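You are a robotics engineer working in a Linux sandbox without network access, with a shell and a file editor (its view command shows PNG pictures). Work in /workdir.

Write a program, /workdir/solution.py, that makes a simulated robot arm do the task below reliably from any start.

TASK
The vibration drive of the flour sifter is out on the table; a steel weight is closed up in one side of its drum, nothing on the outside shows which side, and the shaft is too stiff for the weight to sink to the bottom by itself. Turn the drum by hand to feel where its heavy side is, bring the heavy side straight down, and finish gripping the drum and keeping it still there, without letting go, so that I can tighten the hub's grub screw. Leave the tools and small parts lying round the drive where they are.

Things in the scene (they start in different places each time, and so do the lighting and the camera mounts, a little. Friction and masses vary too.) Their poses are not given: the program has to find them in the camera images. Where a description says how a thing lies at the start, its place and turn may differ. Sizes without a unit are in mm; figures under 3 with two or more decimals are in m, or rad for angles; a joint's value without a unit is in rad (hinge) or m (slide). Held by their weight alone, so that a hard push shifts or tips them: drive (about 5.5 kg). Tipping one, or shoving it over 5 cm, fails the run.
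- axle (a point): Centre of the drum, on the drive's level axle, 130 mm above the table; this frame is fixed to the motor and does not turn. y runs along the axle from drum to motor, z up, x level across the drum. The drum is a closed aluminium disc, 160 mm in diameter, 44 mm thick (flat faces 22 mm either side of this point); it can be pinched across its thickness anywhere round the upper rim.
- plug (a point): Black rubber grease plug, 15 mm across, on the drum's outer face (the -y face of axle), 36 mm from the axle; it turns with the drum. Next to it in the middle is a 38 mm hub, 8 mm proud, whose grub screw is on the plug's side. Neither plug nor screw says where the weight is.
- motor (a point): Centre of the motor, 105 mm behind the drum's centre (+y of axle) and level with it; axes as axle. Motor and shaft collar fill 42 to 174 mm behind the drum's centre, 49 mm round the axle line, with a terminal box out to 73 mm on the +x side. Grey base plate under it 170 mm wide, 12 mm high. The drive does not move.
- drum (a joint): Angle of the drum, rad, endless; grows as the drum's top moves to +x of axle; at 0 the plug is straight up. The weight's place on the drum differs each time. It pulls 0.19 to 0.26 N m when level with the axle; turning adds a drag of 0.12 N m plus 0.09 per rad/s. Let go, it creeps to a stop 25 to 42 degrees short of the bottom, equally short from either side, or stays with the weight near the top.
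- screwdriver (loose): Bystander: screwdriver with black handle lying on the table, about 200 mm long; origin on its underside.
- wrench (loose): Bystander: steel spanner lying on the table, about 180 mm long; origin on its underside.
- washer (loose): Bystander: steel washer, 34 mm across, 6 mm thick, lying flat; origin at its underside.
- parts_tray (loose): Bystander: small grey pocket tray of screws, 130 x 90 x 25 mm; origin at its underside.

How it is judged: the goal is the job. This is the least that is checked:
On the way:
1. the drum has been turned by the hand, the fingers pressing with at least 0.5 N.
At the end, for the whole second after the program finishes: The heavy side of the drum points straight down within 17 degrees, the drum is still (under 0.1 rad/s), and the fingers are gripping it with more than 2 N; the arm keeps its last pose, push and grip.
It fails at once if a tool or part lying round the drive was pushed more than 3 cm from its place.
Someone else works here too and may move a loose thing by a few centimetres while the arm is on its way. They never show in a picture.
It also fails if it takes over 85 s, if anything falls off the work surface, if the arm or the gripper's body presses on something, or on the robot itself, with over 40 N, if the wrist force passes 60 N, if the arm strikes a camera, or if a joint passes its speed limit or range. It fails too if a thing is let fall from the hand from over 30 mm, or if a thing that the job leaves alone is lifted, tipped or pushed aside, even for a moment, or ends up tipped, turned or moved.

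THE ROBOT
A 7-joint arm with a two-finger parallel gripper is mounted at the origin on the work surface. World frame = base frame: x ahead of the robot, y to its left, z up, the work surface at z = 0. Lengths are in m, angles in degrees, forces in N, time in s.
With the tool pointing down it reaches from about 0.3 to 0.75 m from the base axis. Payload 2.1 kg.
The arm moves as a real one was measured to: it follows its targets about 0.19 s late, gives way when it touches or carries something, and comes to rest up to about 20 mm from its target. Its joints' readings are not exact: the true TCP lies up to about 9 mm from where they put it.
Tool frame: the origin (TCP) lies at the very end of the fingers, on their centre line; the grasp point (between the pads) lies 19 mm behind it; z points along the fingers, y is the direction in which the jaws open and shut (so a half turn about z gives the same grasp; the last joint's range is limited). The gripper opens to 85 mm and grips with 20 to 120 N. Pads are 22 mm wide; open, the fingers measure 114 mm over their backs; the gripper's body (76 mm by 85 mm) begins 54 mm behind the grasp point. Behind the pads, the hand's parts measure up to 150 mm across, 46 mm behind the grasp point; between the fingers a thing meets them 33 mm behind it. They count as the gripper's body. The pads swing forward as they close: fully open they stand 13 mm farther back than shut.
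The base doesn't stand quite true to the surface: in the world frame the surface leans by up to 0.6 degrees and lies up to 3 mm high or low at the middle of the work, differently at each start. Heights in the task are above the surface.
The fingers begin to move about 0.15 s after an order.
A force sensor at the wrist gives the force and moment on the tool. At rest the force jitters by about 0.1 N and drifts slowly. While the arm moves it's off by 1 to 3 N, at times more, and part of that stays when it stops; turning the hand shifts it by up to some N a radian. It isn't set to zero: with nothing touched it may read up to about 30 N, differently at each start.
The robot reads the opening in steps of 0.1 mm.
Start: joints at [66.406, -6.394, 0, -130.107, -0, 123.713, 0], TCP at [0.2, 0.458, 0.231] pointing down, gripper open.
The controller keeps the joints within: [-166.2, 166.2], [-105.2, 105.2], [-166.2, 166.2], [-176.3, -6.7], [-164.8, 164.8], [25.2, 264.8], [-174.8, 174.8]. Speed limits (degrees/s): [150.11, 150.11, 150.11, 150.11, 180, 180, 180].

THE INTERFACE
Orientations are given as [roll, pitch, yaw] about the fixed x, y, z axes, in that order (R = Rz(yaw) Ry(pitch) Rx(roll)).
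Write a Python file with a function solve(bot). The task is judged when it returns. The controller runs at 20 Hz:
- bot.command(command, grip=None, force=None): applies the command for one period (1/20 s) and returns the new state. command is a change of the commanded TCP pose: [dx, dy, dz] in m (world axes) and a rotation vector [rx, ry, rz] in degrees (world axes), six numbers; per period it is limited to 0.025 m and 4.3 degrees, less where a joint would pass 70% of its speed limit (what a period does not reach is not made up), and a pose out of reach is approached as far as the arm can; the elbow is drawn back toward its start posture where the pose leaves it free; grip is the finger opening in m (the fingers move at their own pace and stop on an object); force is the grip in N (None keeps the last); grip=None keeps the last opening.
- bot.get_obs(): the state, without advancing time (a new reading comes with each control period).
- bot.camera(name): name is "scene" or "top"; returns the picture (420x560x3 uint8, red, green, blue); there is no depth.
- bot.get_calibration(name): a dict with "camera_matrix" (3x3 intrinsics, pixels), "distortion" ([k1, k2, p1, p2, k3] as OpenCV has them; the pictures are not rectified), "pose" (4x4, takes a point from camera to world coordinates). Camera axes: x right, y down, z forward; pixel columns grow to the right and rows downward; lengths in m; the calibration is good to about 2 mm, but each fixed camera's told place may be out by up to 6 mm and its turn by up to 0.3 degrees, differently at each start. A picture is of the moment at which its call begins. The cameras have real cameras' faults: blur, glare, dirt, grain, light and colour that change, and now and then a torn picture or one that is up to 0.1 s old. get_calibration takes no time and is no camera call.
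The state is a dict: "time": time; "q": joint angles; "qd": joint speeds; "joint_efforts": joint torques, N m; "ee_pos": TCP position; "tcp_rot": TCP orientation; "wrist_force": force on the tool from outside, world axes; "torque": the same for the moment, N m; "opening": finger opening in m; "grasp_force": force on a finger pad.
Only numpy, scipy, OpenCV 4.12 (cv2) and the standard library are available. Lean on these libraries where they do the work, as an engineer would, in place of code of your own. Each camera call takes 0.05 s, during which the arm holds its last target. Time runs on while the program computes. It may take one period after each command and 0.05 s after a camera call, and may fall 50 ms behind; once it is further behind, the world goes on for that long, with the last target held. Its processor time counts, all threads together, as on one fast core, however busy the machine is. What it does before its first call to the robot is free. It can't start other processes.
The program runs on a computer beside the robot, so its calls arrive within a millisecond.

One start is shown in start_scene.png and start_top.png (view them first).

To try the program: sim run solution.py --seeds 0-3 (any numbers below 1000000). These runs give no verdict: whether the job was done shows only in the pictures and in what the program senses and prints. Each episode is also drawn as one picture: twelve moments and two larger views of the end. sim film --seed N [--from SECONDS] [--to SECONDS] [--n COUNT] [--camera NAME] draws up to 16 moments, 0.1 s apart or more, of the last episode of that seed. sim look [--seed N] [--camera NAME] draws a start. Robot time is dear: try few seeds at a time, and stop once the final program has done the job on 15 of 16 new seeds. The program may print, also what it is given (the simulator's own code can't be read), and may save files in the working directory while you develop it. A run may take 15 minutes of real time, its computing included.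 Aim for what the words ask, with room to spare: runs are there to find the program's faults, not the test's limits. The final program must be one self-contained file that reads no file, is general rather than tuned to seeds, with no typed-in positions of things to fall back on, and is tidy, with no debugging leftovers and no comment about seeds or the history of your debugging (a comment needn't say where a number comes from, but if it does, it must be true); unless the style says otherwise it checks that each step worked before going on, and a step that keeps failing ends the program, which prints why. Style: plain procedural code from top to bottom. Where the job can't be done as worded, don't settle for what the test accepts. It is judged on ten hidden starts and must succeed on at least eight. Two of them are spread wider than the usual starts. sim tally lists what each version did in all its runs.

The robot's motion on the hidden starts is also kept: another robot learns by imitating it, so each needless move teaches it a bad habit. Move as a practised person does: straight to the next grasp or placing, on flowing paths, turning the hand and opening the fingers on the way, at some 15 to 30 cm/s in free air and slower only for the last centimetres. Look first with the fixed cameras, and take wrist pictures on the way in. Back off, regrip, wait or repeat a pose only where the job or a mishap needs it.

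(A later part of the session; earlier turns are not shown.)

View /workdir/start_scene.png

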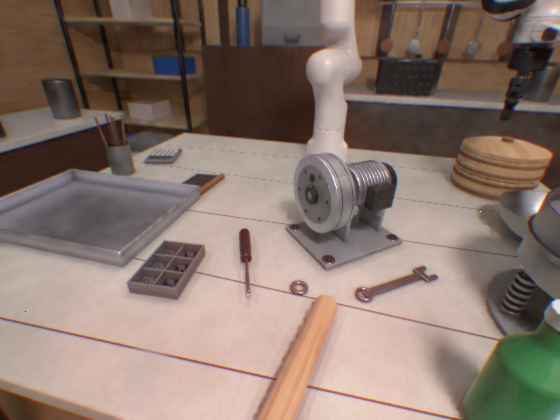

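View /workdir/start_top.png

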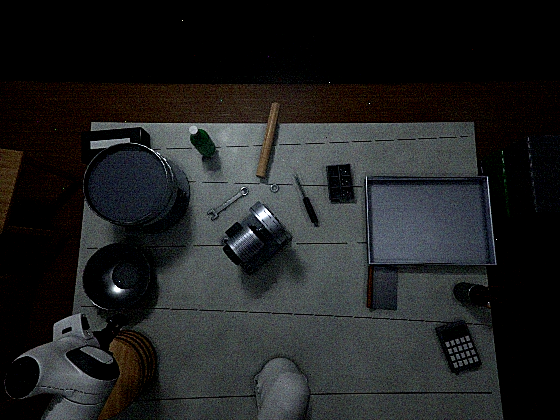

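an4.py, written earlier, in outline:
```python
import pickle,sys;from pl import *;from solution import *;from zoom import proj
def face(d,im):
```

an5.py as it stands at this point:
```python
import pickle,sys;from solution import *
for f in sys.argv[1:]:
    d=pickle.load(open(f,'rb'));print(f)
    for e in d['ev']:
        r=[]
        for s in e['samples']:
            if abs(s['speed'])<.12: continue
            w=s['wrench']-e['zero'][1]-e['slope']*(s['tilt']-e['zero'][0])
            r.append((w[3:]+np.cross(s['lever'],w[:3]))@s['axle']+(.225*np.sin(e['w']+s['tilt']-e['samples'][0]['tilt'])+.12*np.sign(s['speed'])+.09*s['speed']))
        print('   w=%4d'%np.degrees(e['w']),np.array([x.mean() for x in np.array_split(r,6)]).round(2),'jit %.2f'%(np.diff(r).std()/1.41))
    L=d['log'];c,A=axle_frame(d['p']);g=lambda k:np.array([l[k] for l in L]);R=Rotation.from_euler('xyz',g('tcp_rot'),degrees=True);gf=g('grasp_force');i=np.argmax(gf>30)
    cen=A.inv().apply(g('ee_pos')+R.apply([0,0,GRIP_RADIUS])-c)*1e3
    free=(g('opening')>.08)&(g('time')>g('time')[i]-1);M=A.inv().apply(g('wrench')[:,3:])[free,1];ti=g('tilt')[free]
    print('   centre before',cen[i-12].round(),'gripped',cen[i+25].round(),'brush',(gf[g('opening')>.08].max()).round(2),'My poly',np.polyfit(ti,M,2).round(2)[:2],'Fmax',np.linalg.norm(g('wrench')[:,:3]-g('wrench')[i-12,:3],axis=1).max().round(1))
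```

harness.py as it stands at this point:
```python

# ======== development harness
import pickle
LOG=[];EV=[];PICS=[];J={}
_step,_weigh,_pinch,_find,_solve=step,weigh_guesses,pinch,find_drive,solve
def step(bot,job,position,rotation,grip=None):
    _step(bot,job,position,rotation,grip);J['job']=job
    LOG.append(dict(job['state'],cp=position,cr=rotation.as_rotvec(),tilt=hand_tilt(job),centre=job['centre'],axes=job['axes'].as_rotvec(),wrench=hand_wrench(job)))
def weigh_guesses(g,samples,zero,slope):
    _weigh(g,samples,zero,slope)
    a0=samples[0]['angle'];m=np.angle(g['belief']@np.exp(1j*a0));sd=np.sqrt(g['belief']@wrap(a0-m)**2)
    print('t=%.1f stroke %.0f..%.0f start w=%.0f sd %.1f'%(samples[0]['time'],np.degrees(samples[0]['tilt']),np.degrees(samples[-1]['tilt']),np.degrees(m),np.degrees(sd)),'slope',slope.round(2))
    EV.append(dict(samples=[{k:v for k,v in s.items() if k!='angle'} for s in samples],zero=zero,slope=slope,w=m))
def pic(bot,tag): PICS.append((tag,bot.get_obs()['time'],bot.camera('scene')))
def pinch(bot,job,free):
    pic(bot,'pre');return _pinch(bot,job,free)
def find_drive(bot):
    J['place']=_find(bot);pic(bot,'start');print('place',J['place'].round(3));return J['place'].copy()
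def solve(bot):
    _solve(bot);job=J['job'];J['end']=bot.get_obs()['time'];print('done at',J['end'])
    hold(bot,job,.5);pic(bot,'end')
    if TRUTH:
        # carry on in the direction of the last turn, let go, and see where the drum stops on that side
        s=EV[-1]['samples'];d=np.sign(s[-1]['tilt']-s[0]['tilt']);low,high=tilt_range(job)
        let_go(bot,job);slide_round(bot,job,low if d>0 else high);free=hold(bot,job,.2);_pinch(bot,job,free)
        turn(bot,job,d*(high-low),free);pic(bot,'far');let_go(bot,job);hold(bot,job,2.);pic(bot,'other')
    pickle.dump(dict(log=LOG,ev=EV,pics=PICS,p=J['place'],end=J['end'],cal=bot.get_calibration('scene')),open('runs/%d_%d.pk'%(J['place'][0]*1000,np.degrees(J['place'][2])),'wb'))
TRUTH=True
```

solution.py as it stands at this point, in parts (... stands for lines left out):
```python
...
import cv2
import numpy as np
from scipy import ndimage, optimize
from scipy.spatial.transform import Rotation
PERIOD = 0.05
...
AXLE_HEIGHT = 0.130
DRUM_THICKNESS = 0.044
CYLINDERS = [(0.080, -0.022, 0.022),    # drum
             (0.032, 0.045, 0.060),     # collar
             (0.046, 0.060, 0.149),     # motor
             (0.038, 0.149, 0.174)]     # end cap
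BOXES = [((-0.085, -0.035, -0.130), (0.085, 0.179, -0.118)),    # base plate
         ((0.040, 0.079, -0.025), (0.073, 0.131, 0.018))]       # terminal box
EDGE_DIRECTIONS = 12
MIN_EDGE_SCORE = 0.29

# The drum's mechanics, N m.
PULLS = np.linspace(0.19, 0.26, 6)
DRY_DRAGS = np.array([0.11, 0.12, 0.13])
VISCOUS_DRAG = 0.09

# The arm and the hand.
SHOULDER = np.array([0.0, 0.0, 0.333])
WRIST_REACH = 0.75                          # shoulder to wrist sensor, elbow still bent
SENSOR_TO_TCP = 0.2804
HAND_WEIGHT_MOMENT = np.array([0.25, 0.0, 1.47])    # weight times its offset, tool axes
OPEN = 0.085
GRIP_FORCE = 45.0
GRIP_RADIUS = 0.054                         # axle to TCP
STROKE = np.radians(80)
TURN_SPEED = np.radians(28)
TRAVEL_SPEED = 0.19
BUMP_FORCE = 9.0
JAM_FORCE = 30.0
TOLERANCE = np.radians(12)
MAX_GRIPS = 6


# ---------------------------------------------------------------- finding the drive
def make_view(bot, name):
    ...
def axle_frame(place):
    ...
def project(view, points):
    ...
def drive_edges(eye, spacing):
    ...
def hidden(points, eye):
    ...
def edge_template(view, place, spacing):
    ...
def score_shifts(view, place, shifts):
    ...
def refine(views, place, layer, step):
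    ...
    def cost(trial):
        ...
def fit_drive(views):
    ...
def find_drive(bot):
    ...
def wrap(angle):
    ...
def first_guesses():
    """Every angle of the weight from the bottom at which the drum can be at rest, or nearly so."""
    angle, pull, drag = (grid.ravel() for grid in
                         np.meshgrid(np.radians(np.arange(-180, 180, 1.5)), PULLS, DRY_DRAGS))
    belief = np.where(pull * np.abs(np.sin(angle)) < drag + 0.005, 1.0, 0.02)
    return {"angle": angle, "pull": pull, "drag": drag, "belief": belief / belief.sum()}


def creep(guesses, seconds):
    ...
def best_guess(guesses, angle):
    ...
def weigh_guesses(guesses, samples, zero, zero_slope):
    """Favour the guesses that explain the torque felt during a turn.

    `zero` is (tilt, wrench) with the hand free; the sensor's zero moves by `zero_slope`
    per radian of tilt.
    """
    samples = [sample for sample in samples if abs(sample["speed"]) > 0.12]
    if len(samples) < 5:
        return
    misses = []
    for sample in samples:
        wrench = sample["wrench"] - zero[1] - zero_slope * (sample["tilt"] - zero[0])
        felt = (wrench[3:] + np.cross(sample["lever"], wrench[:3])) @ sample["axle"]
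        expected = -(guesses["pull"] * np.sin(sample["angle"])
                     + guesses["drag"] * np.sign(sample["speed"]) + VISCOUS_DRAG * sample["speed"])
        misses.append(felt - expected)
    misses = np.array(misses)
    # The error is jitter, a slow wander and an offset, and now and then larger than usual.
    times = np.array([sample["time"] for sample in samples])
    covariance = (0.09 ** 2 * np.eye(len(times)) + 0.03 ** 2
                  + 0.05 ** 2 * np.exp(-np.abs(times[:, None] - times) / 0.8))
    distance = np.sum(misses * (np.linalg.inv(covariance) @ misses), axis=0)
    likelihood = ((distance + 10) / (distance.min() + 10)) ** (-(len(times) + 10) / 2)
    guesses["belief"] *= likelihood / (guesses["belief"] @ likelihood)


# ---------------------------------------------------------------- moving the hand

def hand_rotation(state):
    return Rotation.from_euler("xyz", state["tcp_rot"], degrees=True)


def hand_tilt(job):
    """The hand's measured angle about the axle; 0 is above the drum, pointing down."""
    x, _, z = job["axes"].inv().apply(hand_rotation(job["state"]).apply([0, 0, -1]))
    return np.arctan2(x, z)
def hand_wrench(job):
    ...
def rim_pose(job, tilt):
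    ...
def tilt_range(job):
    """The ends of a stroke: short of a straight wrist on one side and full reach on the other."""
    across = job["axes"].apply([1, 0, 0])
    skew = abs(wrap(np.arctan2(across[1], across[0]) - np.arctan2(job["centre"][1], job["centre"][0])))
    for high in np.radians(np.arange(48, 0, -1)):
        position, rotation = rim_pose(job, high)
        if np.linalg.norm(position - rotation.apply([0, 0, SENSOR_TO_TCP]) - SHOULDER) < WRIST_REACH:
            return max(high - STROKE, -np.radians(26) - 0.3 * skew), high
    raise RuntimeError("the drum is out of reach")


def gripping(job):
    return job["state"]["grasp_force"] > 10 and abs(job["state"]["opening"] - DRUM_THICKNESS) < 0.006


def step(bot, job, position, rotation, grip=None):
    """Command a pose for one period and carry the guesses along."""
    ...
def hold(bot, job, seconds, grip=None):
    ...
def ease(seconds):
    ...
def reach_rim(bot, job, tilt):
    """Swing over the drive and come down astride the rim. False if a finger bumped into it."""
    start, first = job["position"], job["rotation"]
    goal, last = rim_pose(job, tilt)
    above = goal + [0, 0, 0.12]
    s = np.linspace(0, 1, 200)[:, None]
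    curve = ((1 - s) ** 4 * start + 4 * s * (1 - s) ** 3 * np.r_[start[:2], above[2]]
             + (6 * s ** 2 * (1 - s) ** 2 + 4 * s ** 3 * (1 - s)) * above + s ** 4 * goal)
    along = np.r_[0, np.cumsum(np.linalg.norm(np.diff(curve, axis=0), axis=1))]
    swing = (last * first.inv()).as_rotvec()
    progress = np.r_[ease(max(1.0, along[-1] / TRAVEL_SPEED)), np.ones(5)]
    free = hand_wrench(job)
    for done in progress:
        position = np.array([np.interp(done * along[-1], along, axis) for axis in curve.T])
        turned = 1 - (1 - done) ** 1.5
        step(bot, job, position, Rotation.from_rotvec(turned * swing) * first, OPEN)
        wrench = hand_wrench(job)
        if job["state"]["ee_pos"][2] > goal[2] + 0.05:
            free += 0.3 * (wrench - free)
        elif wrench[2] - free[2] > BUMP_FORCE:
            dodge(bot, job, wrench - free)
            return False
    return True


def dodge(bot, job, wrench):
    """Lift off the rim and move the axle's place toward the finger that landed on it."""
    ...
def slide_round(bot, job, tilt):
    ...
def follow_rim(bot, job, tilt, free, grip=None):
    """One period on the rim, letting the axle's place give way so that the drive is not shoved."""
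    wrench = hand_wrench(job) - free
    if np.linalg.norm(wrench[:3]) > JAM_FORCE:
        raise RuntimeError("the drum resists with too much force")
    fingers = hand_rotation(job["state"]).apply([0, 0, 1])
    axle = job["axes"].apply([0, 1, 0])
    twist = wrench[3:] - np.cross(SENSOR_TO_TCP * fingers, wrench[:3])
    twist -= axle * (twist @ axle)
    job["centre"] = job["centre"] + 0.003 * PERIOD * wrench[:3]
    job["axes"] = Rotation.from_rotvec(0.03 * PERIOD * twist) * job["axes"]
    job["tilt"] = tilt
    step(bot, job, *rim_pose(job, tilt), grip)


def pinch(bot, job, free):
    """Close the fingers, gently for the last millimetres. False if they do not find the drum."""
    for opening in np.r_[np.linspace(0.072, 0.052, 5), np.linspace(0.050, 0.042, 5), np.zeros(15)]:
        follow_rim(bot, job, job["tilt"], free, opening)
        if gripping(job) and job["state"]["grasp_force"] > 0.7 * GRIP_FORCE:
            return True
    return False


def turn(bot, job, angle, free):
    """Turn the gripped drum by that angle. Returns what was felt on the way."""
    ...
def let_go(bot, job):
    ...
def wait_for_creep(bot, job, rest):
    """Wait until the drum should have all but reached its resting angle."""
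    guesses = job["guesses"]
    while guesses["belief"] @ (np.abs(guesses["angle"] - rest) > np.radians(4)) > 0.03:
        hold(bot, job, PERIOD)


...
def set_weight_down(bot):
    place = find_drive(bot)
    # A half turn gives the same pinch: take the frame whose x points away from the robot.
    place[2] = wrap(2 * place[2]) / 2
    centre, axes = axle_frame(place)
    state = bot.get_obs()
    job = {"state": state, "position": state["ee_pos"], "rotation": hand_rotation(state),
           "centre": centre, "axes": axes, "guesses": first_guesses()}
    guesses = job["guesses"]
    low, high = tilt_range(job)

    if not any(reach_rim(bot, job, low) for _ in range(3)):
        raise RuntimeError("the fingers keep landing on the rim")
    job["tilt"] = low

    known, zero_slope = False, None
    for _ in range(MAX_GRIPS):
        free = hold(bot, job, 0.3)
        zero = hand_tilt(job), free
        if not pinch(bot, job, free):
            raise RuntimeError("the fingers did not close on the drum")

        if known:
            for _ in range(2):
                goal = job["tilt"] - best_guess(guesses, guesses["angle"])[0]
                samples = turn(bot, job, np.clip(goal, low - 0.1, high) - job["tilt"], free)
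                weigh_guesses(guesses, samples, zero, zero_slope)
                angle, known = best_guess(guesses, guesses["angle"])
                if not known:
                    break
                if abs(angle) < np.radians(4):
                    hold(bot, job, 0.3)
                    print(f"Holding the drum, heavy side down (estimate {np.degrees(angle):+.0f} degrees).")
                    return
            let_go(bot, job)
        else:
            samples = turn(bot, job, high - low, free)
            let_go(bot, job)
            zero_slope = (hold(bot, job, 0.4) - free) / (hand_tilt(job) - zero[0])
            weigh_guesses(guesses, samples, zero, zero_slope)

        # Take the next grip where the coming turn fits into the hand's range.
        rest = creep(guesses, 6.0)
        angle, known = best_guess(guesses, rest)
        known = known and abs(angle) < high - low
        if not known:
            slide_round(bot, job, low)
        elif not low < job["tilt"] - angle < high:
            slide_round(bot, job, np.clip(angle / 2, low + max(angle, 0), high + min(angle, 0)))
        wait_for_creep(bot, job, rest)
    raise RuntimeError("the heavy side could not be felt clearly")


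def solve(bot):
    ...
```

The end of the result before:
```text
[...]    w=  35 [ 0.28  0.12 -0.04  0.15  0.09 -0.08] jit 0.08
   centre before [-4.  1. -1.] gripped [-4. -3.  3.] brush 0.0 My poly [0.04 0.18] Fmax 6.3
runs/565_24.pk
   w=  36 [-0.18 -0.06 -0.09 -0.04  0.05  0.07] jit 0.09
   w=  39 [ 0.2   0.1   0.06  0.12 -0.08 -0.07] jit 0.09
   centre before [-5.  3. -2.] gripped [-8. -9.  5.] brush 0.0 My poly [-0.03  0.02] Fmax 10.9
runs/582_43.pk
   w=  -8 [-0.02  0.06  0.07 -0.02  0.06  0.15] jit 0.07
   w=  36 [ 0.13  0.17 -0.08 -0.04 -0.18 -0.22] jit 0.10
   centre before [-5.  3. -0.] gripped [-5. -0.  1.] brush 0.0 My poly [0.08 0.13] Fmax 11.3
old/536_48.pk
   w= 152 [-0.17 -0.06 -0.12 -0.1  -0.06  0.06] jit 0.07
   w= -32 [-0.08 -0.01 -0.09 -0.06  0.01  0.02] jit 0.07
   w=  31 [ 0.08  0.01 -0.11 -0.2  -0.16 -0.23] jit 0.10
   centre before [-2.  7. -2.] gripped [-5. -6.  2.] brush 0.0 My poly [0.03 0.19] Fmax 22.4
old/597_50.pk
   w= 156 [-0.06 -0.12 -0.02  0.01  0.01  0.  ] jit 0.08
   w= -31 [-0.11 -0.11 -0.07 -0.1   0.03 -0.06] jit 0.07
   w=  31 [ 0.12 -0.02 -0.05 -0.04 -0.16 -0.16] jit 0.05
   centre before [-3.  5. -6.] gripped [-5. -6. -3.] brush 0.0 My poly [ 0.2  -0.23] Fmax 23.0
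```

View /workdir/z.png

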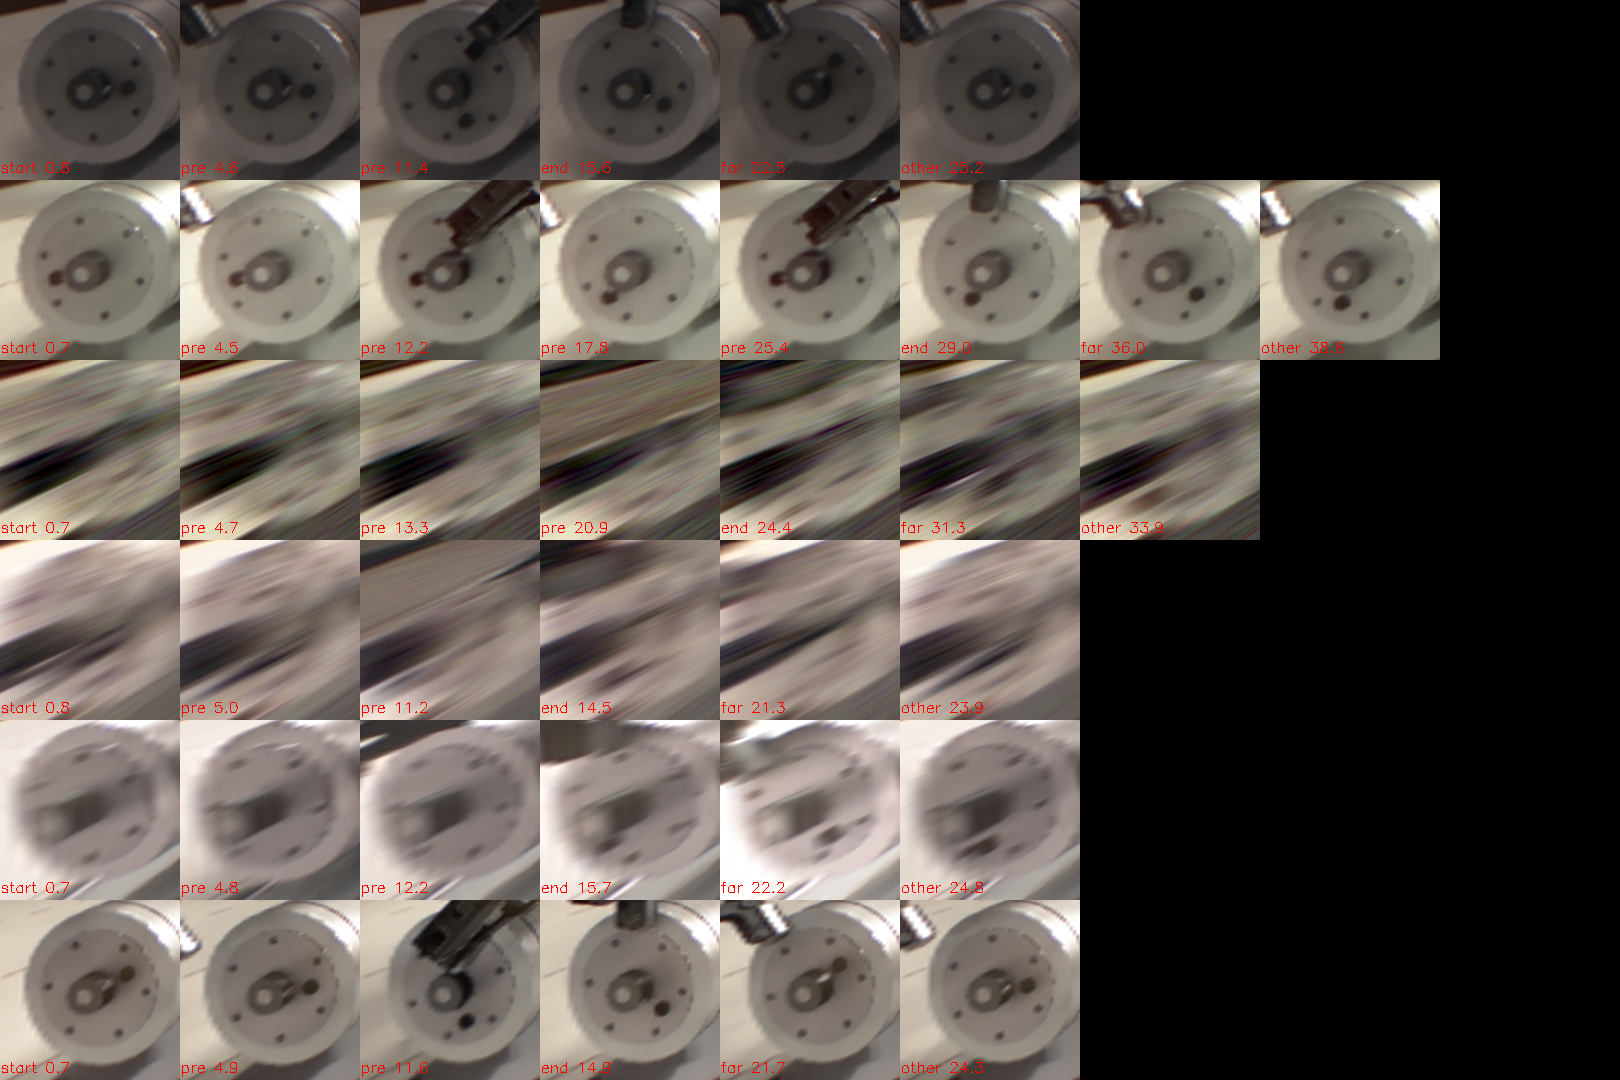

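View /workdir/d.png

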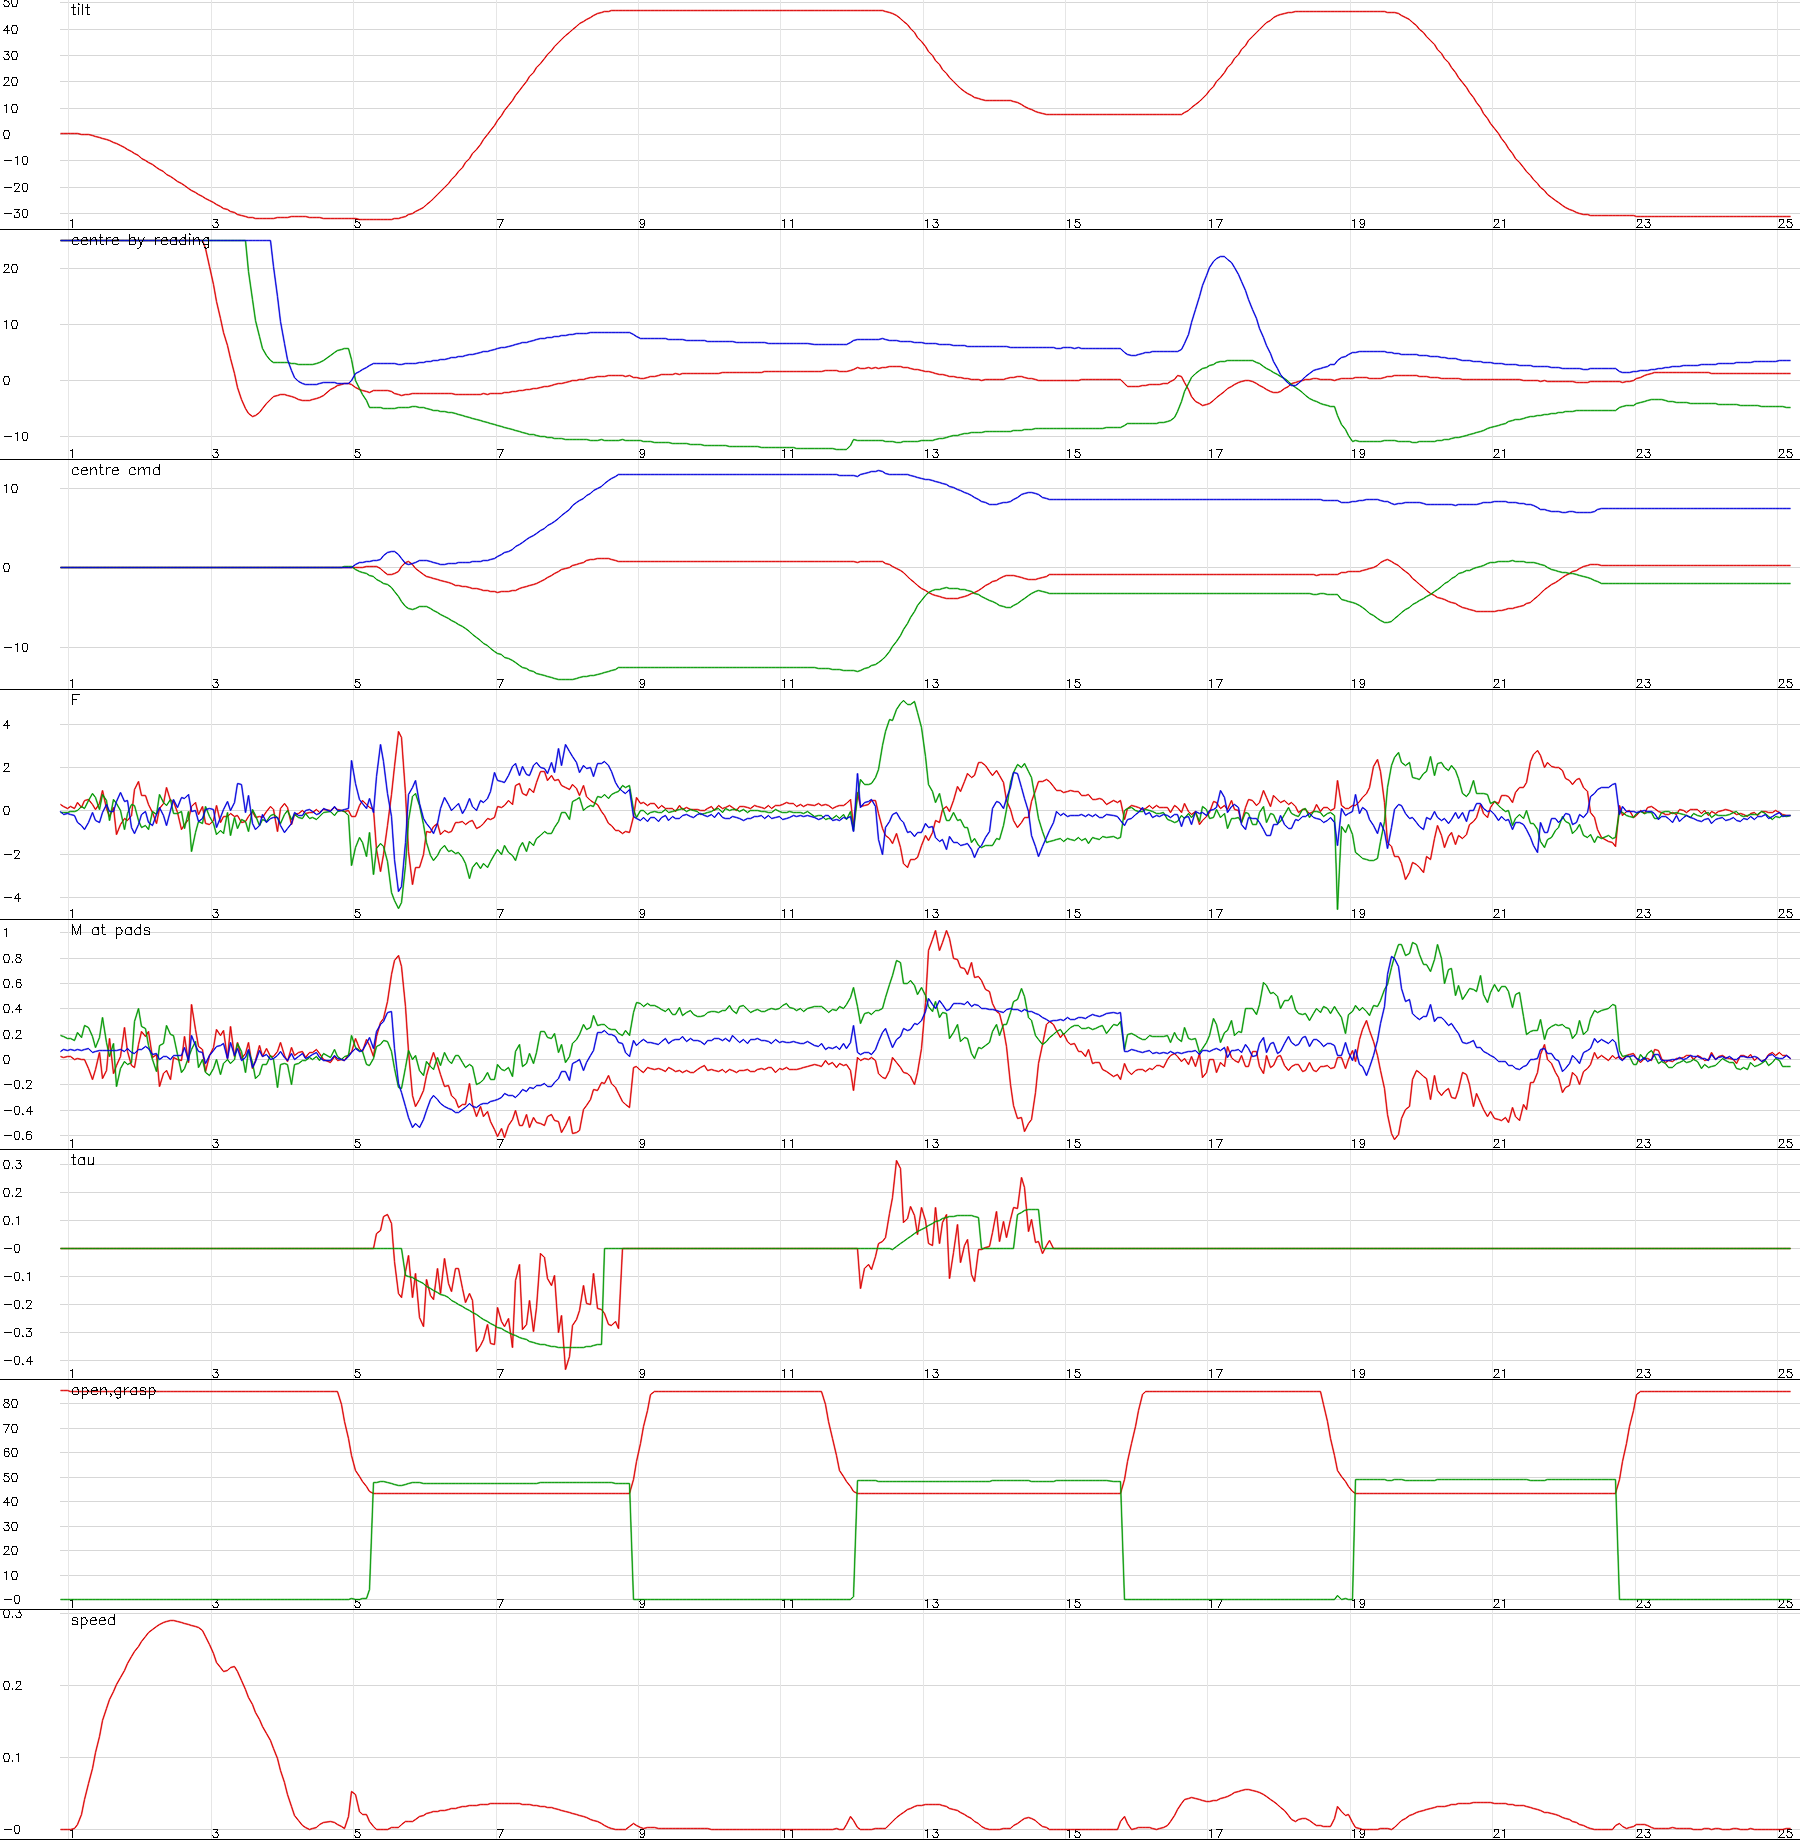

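```bash
cd /workdir; cat > truth.py <<'E'
import pickle,sys;from solution import *;from an4 import face
def plugs(d):
    F=np.array([cv2.cvtColor(face(d,im),cv2.COLOR_BGR2GRAY).astype(np.float32) for _,_,im in d['pics']])
    yy,xx=np.mgrid[:180,:180];r=np.hypot(xx-89.5,yy-89.5)
    F=np.log(F+5);F-=np.median(F[:,r<55],axis=1)[:,None,None]
    D=F-np.percentile(F,80,axis=0);P=[]
    for x in D:
        b=cv2.GaussianBlur(x,(0,0),4)-cv2.GaussianBlur(x,(0,0),10);b[(r>47)|(r<24)]=9
        v,u=np.unravel_index(b.argmin(),b.shape);P.append((u-89.5,89.5-v))
    P=np.array(P)
    c=optimize.least_squares(lambda c:np.r_[np.linalg.norm(P-c,axis=1)-35.8,c/6],[0,0],loss='soft_l1').x
    return np.degrees(np.arctan2(*(P-c).T)),np.abs(np.linalg.norm(P-c,axis=1)-35.8).max(),c
def truth(d):
    a,e,c=plugs(d);tags=[p[0] for p in d['pics']];i=tags.index('end')
    w=lambda x:(x+180)%360-180
    half=w(a[i-1]-a[-1])/2;bottom=a[-1]+half
    return w(a-bottom),half,e,i
if __name__=='__main__':
  for f in sys.argv[1:]:
    d=pickle.load(open(f,'rb'));w,h,e,i=truth(d)
    print(f,'ERR %.0f'%w[i],'delta %.0f fit %.1f'%(h,e),w.round(),'est',[int(np.degrees(e['w'])) for e in d['ev']],'T %.1f'%d['end'])
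E
python3 truth.py runs/* old/*
cat > reg.py <<'E'
from truth import *
X=[];Y=[];ID=[];k=0
for f in sys.argv[1:]:
    d=pickle.load(open(f,'rb'));w,h,e,i=truth(d)
    if e>3.5 or not 22<abs(h)<46: continue
    A=.12/np.sin(np.radians(min(abs(h),39)));tp=np.array([p[1] for p in d['pics']])
    for e in d['ev']:
        S=e['samples'];j=np.searchsorted(tp,S[0]['time'])-1
        if S[0]['time']-tp[j]>1.5: continue
        t=np.array([s['time'] for s in S]);sp=np.array([s['speed'] for s in S]);al=np.gradient(ndimage.gaussian_filter1d(sp,1.5),t);k+=1
        for s,a in zip(S,al):
            if abs(s['speed'])<.12: continue
            W=s['wrench']-e['zero'][1]-e['slope']*(s['tilt']-e['zero'][0]);u=s['lever']/np.linalg.norm(s['lever']);tg=np.cross(s['axle'],u)
            g=A*np.sin(np.radians(w[j])+s['tilt']-S[0]['tilt'])
            Y.append((W[3:]+np.cross(s['lever'],W[:3]))@s['axle']+g+.12*np.sign(s['speed'])+.09*s['speed'])
            X.append([a,np.sign(s['speed']),s['speed'],g,-(W[3:]@s['axle'])/.28,W[:3]@u,W[:3]@s['axle'],(s['tilt']+.55)*(s['tilt']-.78),1]);ID.append(k)
X=np.array(X);Y=np.array(Y);ID=np.array(ID);N='alpha sgn speed g Ft Fr Fy curv 1'.split()
for cols in([0],[0,4],[0,7],[0,4,7],[0,1,4,7],list(range(9))):
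    b=np.linalg.lstsq(X[:,cols],Y,rcond=None)[0];r=Y-X[:,cols]@b
    B=np.array([[x.mean() for x in np.array_split(r[ID==i],4)] for i in set(ID)])
    print({N[c]:round(float(v),3) for c,v in zip(cols,b)},'rms %.3f bin %.3f stroke %.3f'%(r.std(),np.sqrt((B**2).mean()),np.sqrt((B.mean(1)**2).mean())))
print(B.round(2))
E
python3 reg.py runs/* old/*
```

```text
runs/508_44.pk ERR 56 delta -33 fit 6.3 [ 28.  34. -33.  56. -23.  33.] est [-10, 39, 3] T 15.1
runs/510_41.pk ERR -12 delta 29 fit 1.2 [ 31.  29.  29.  -8.  29. -12. -87. -29.] est [33, 75, 27, 42] T 28.5
runs/512_18.pk ERR -2 delta 26 fit 4.0 [ -27.  -43.  -16.   26.   -2. -114.  -26.] est [45, 39, 41] T 23.9
runs/521_23.pk ERR -51 delta 73 fit 12.4 [ -78.  -50.   73.  -51. -141.  -73.] est [-18, 35] T 14.0
runs/565_24.pk ERR 49 delta -24 fit 13.2 [-65. -24. -24.  49. -36.  24.] est [36, 39] T 15.2
runs/582_43.pk ERR 2 delta 35 fit 1.8 [-55. -34.  35.   2. -73. -35.] est [-8, 36] T 14.4
old/536_48.pk ERR 4 delta 34 fit 0.8 [150. 150. -34.  34.   4. -67. -34.] est [152, -32, 31] T 20.5
old/597_50.pk ERR 1 delta 30 fit 1.1 [159. 159. -29.  30.   1. -69. -30.] est [156, -31, 31] T 20.5
{'alpha': -0.116} rms 0.094 bin 0.060 stroke 0.048
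{'alpha': -0.119, 'Ft': 0.002} rms 0.094 bin 0.060 stroke 0.048
{'alpha': -0.107, 'curv': 0.137} rms 0.093 bin 0.044 stroke 0.027
{'alpha': -0.117, 'Ft': 0.006, 'curv': 0.139} rms 0.093 bin 0.044 stroke 0.027
{'alpha': -0.123, 'sgn': -0.014, 'Ft': 0.008, 'curv': 0.122} rms 0.092 bin 0.042 stroke 0.024
{'alpha': -0.124, 'sgn': -0.029, 'speed': 0.029, 'g': -0.012, 'Ft': 0.008, 'Fr': -0.002, 'Fy': -0.001, 'curv': 0.156, '1': 0.011} rms 0.092 bin 0.042 stroke 0.023
[[-0.04  0.03 -0.01 -0.03]
 [ 0.03 -0.    0.08 -0.  ]
 [-0.01 -0.    0.09  0.02]
 [ 0.02  0.11  0.   -0.02]
 [ 0.04 -0.02 -0.05  0.02]
 [ 0.06 -0.01  0.02 -0.07]
 [-0.03  0.   -0.05  0.01]
 [ 0.04  0.    0.   -0.04]
 [-0.08 -0.05 -0.08 -0.02]
 [-0.01  0.04  0.05 -0.03]
 [-0.   -0.01  0.01 -0.04]
 [-0.06 -0.02  0.06 -0.03]]
```

```bash
cd /workdir; python3 - <<'E'
s=open('solution.py').read()
def rep(a,b):
    global s
    assert s.count(a)==1,a
    s=s.replace(a,b)
rep("HAND_WEIGHT_MOMENT = np.array([0.25, 0.0, 1.47])    # weight times its offset, tool axes",
"HAND_WEIGHT_MOMENT = np.array([0.0, 0.0, 1.45])     # weight times its offset, tool axes\nTURNING_INERTIA = 0.11                      # hand and drum about the axle, kg m^2")
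rep('''    """Every angle of the weight from the bottom at which the drum can be at rest, or nearly so."""''','''    """Every angle of the weight from the bottom, with every pull and drag, all equally likely."""''')
rep('''    belief = np.where(pull * np.abs(np.sin(angle)) < drag + 0.005, 1.0, 0.02)
    return {"angle": angle, "pull": pull, "drag": drag, "belief": belief / belief.sum()}''','''    return {"angle": angle, "pull": pull, "drag": drag, "belief": np.full(len(angle), 1 / len(angle))}''')
a=s.index("    samples = [sample for sample in samples if");b=s.index("    distance = np.sum")
s=s[:a]+'''    times = np.array([sample["time"] for sample in samples])
    speeds = np.array([sample["speed"] for sample in samples])
    accelerations = np.gradient(ndimage.gaussian_filter1d(speeds, 1.5), times)
    moving = np.abs(speeds) > 0.12
    if moving.sum() < 5:
        return
    misses = []
    for sample, speed, acceleration in zip(samples, speeds, accelerations):
        wrench = sample["wrench"] - zero[1] - zero_slope * (sample["tilt"] - zero[0])
        felt = (wrench[3:] + np.cross(sample["lever"], wrench[:3])) @ sample["axle"]
        resistance = (guesses["pull"] * np.sin(sample["angle"]) + guesses["drag"] * np.sign(speed)
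                      + VISCOUS_DRAG * speed + TURNING_INERTIA * acceleration)
        misses.append(felt + resistance)
    misses, times = np.array(misses)[moving], times[moving]
    # The error is jitter, a slow wander and an offset, and now and then larger than usual.
    covariance = (0.09 ** 2 * np.eye(len(times)) + 0.04 ** 2
                  + 0.05 ** 2 * np.exp(-np.abs(times[:, None] - times) / 0.6))
'''+s[b:]
rep('''    likelihood = ((distance + 10) / (distance.min() + 10)) ** (-(len(times) + 10) / 2)
''','''    likelihood = np.exp(-0.5 * (distance - distance.min()) / max(1.0, distance.min() / len(times)))
''')
rep("0.003 * PERIOD","0.002 * PERIOD")
rep('''    free = hand_wrench(job)
    for done in progress:
        position = np.array([np.interp(done * along[-1], along, axis) for axis in curve.T])
        turned = 1 - (1 - done) ** 1.5
        step(bot, job, position, Rotation.from_rotvec(turned * swing) * first, OPEN)
        wrench = hand_wrench(job)
''','''    path = np.array([np.interp(progress * along[-1], along, axis) for axis in curve.T]).T
    axle, trim, free = job["axes"].apply([0, 1, 0]), np.zeros(3), hand_wrench(job)
    for i, done in enumerate(progress):
        turned = 1 - (1 - done) ** 1.5
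        step(bot, job, path[i] + trim, Rotation.from_rotvec(turned * swing) * first, OPEN)
        if done > 0.9:      # steer out the arm's sideways miss
            trim += 0.1 * axle * (axle @ (path[i - LAG_PERIODS] - job["state"]["ee_pos"]))
        wrench = hand_wrench(job)
''')
rep('''            return False
    return True


def dodge''','''            return False
    job.update(centre=job["centre"] + trim, tilt=tilt)
    return True


def dodge''')
rep('''    job["tilt"] = low

''','''
''')
rep("SENSOR_TO_TCP = 0.2804\n","SENSOR_TO_TCP = 0.2804\nLAG_PERIODS = 4\nTILT_SHORTFALL = np.radians(1.5)            # the hand stops this far short of a commanded tilt\n")
rep('''    while guesses["belief"] @ (np.abs(guesses["angle"] - rest) > np.radians(4)) > 0.03:
        hold(bot, job, PERIOD)''','''    for _ in range(round(CREEP_TIME / PERIOD)):
        if guesses["belief"] @ (np.abs(guesses["angle"] - rest) < np.radians(4)) > 0.96:
            return
        hold(bot, job, PERIOD)''')
rep("creep(guesses, 6.0)","creep(guesses, CREEP_TIME)")
rep("VISCOUS_DRAG = 0.09\n","VISCOUS_DRAG = 0.09                         # per rad/s\nCREEP_TIME = 7.0                            # s, enough to creep down from near the top\n")
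rep('''                goal = job["tilt"] - best_guess(guesses, guesses["angle"])[0]
''','''                angle, _ = best_guess(guesses, guesses["angle"])
                goal = hand_tilt(job) - angle - np.sign(angle) * TILT_SHORTFALL
''')
rep("abs(angle) < np.radians(4):","abs(angle) < np.radians(5):")
open('solution.py','w').write(s)
E
mv runs/* old; cat solution.py harness.py > dev.py; sim run dev.py --seeds 2,8-12 | grep -v drawn;  python3 truth.py runs/*; python3 an5.py runs/* | grep -v w=; python3 an4.py runs/*
```

View /workdir/z.png

```text
seed 2: ran (25.89 s, 0.44 s of it while the program computed)
  peaks (forces smoothed over 0.04 s; joint_speed as a share of its limit): {'wrist_N': 8.4, 'joint_speed': 0.32}
  printed:
    place [0.51  0.031 0.725]
    t=5.3 stroke -32..47 start w=32 sd 5.9 slope [-0.09 -0.07 -0.04 -0.13  0.13 -0.02]
    t=12.5 stroke 47..14 start w=32 sd 4.5 slope [-0.09 -0.07 -0.04 -0.13  0.13 -0.02]
    Holding the drum, heavy side down (estimate -1 degrees).
    done at 14.6417
seed 8: ran (29.45 s, 0.5 s of it while the program computed)
  peaks (forces smoothed over 0.04 s; joint_speed as a share of its limit): {'wrist_N': 9.69, 'joint_speed': 0.41}
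  printed:
    place [0.597 0.002 0.187]
    t=5.7 stroke -29..26 start w=168 sd 30.1 slope [ 0.16 -0.11  0.42 -0.06  0.14 -0.  ]
    t=13.3 stroke -29..26 start w=-35 sd 5.1 slope [-0.04  0.23  0.4  -0.05  0.13 -0.  ]
    t=17.9 stroke 26..5 start w=19 sd 4.5 slope [-0.04  0.23  0.4  -0.05  0.13 -0.  ]
    Holding the drum, heavy side down (estimate -2 degrees).
    done at 19.5
seed 9: ran (23.2 s, 0.5 s of it while the program computed)
  peaks (forces smoothed over 0.04 s; joint_speed as a share of its limit): {'wrist_N': 7.66, 'joint_speed': 0.42}
  printed:
    place [0.522 0.046 0.161]
    t=5.3 stroke -27..42 start w=-32 sd 5.9 slope [ 0.18 -0.11 -0.22 -0.01  0.11 -0.01]
    t=10.3 stroke 42..10 start w=31 sd 3.0 slope [ 0.18 -0.11 -0.22 -0.01  0.11 -0.01]
    Holding the drum, heavy side down (estimate -1 degrees).
    done at 12.35
seed 10: ran (26.43 s, 0.63 s of it while the program computed)
  peaks (forces smoothed over 0.04 s; joint_speed as a share of its limit): {'wrist_N': 9.54, 'joint_speed': 0.39}
  printed:
    place [0.461 0.143 0.413]
    t=4.9 stroke -27..48 start w=164 sd 10.1 slope [-0.33 -0.22  0.09 -0.21 -0.    0.2 ]
    t=12.8 stroke -15..18 start w=-33 sd 6.1 slope [-0.33 -0.22  0.09 -0.21 -0.    0.2 ]
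    Holding the drum, heavy side down (estimate +0 degrees).
    done at 14.9333
seed 11: ran (25.59 s, 0.49 s of it while the program computed)
  peaks (forces smoothed over 0.04 s; joint_speed as a share of its limit): {'wrist_N': 11.56, 'joint_speed': 0.39}
  printed:
    place [0.544 0.012 0.376]
    t=5.5 stroke -32..38 start w=33 sd 7.1 slope [ 0.11  0.1   0.18 -0.03  0.17  0.02]
    t=12.4 stroke 38..3 start w=34 sd 4.9 slope [ 0.11  0.1   0.18 -0.03  0.17  0.02]
    Holding the drum, heavy side down (estimate -1 degrees).
    done at 14.5917
seed 12: ran (24.77 s, 0.57 s of it while the program computed)
  peaks (forces smoothed over 0.04 s; joint_speed as a share of its limit): {'wrist_N': 9.15, 'joint_speed': 0.29}
  printed:
    place [ 0.533 -0.071  0.719]
    t=5.9 stroke -32..47 start w=-31 sd 6.2 slope [ 0.06  0.02 -0.05  0.01  0.1   0.2 ]
    t=11.5 stroke 47..15 start w=30 sd 3.5 slope [ 0.06  0.02 -0.05  0.01  0.1   0.2 ]
    Holding the drum, heavy side down (estimate -3 degrees).
    done at 13.5667
6 run
runs/460_23.pk ERR 5 delta -30 fit 1.1 [161. 159. -30.   5.  83.  30.] est [164, -32] T 14.9
runs/510_41.pk ERR -5 delta 29 fit 1.1 [ 31.  29.  29.  -5. -82. -29.] est [31, 32] T 14.6
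runs/522_9.pk ERR -161 delta 30 fit 19.0 [ -56.  -77.   30. -161.  156.  -30.] est [-32, 30] T 12.3
runs/532_41.pk ERR 61 delta -33 fit 1.6 [ 31.  33. -33.  61. -19.  33.] est [-30, 30] T 13.6
runs/543_21.pk ERR 172 delta 71 fit 13.0 [ 12. 140.  71. 172. -86. -71.] est [32, 34] T 14.6
runs/597_10.pk ERR 51 delta -49 fit 11.1 [ 20.  20.  20. -49.  51.  49.  49.] est [167, -34, 18] T 19.5
runs/460_23.pk
   centre before [-3.  0. -4.] gripped [ -5. -11.   1.] brush 0.0 My poly [-0.12  0.12] Fmax 10.0
runs/510_41.pk
   centre before [-2.  1. -1.] gripped [-4. -4.  1.] brush 0.0 My poly [-0.05  0.2 ] Fmax 7.0
runs/522_9.pk
   centre before [-1. -1. -2.] gripped [-2. -7. -0.] brush 0.0 My poly [-0.02  0.11] Fmax 6.5
runs/532_41.pk
   centre before [-4. -3. -2.] gripped [-3. -4. -3.] brush 0.0 My poly [-0.23  0.13] Fmax 7.8
runs/543_21.pk
   centre before [-4. -1. -2.] gripped [-5. -2. -0.] brush 0.0 My poly [-0.09  0.18] Fmax 9.3
runs/597_10.pk
   centre before [-6.  1. -3.] gripped [-8. -4. -0.] brush 0.0 My poly [-0.06  0.13] Fmax 8.6
```

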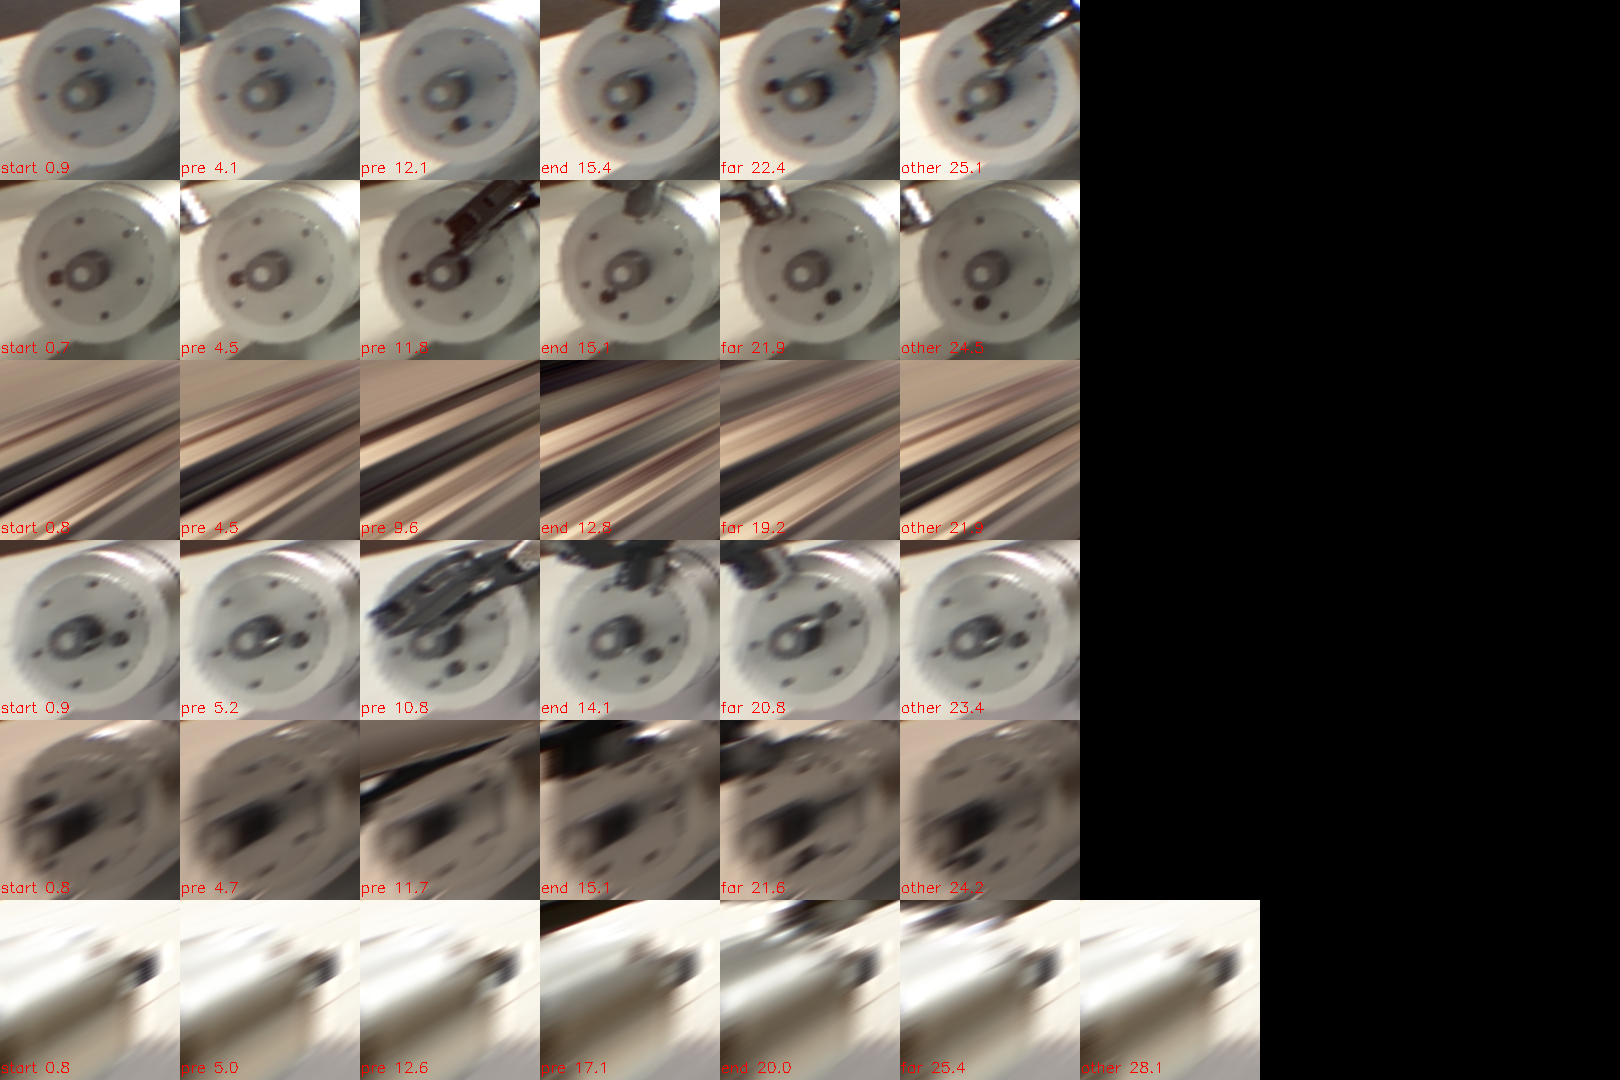

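```bash
cd /workdir; python3 - <<'E'
s=open('solution.py').read()
def rep(a,b):
    global s
    assert s.count(a)==1,a
    s=s.replace(a,b)
rep("np.array([0.0, 0.0, 1.45])     #","np.array([0.13, 0.0, 1.35])    #")
rep("WRIST_REACH = 0.75                          # shoulder to wrist sensor, elbow still bent","WRIST_REACH = (0.345, 0.75)                 # shoulder to wrist sensor, elbow clear of its ends")
rep("BUMP_FORCE = 9.0","BUMP_FORCE = 6.0")
a=s.index('    """The ends of a stroke');b=s.index("def gripping")
s=s[:a]+'''    """The ends of a stroke: within the elbow's reach and short of a straight wrist."""
    across = job["axes"].apply([1, 0, 0])
    skew = abs(wrap(np.arctan2(across[1], across[0]) - np.arctan2(job["centre"][1], job["centre"][0])))
    tilts = []
    for tilt in np.arange(-np.radians(26) - 0.3 * skew, np.radians(48), np.radians(1)):
        position, rotation = rim_pose(job, tilt)
        reach = np.linalg.norm(position - rotation.apply([0, 0, SENSOR_TO_TCP]) - SHOULDER)
        if WRIST_REACH[0] < reach < WRIST_REACH[1]:
            tilts.append(tilt)
    if len(tilts) < 20:
        raise RuntimeError("the drum is out of reach")
    return max(tilts[0], tilts[-1] - STROKE), tilts[-1]


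'''+s[b:]
open('solution.py','w').write(s)
h=open('harness.py').read()
h=h.replace("turn(bot,job,d*(high-low),free);pic(bot,'far');let_go(bot,job);hold(bot,job,2.);pic(bot,'other')",
"""g=job['guesses']=first_guesses();t0=hand_tilt(job);a0=g['angle'].copy();S=turn(bot,job,d*(high-low),free);pic(bot,'far');let_go(bot,job)
        _weigh(g,S,(t0,free),(hold(bot,job,.6)-free)/(hand_tilt(job)-t0));m=np.angle(g['belief']@np.exp(1j*a0));print('FRESH FEEL of end angle %.0f sd %.0f'%(np.degrees(m),np.degrees(np.sqrt(g['belief']@wrap(a0-m)**2))))
        hold(bot,job,1.4);pic(bot,'other')""")
h=h.replace(",'slope',slope.round(2))",")")
open('harness.py','w').write(h)
E
mv runs/* old; cat solution.py harness.py > dev.py; cat >> dev.py <<'E'
TRUTH=False
_f2,_dodge=find_drive,dodge
def find_drive(bot):
    p=_f2(bot);sg=1 if p[2]>.5 else -1.3;p[:2]+=sg*.024*np.array([-np.sin(p[2]),np.cos(p[2])]);print('injected',sg*24);return p
def dodge(bot,job,w):
    c=job['centre'].copy();_dodge(bot,job,w);print('dodge',w.round(1),job['axes'].inv().apply(job['centre']-c).round(3))
E
sim run dev.py --seeds 7,9
```

```text
seed 7: ran (16.27 s, 0.47 s of it while the program computed)
  peaks (forces smoothed over 0.04 s; joint_speed as a share of its limit): {'wrist_N': 15.82, 'joint_speed': 0.3}
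  printed:
    place [0.508 0.035 0.784]
    injected 24
    dodge [-7.7 -0.7 12.7  0.8 -0.1  0.4] [-0.    -0.015  0.   ]
    t=6.8 stroke -33..46 start w=-29 sd 5.3
    t=12.4 stroke 46..16 start w=30 sd 3.4
    Holding the drum, heavy side down (estimate -0 degrees).
    done at 14.425
seed 9: ran (16.1 s, 0.5 s of it while the program computed)
  peaks (forces smoothed over 0.04 s; joint_speed as a share of its limit): {'wrist_N': 18.4, 'joint_speed': 0.4}
  printed:
    place [0.522 0.046 0.161]
    injected -31.200000000000003
    dodge [-5.4 -1.   9.8  0.2  0.1  0.1] [0.    0.015 0.   ]
    t=7.0 stroke -28..40 start w=-28 sd 8.8
    t=12.2 stroke 40..9 start w=30 sd 3.3
    Holding the drum, heavy side down (estimate -1 degrees).
    done at 14.25
seed 7 drawn, picture: /workdir/pics/film_39_7.png
seed 9 drawn, picture: /workdir/pics/film_39_9.png
2 run
```

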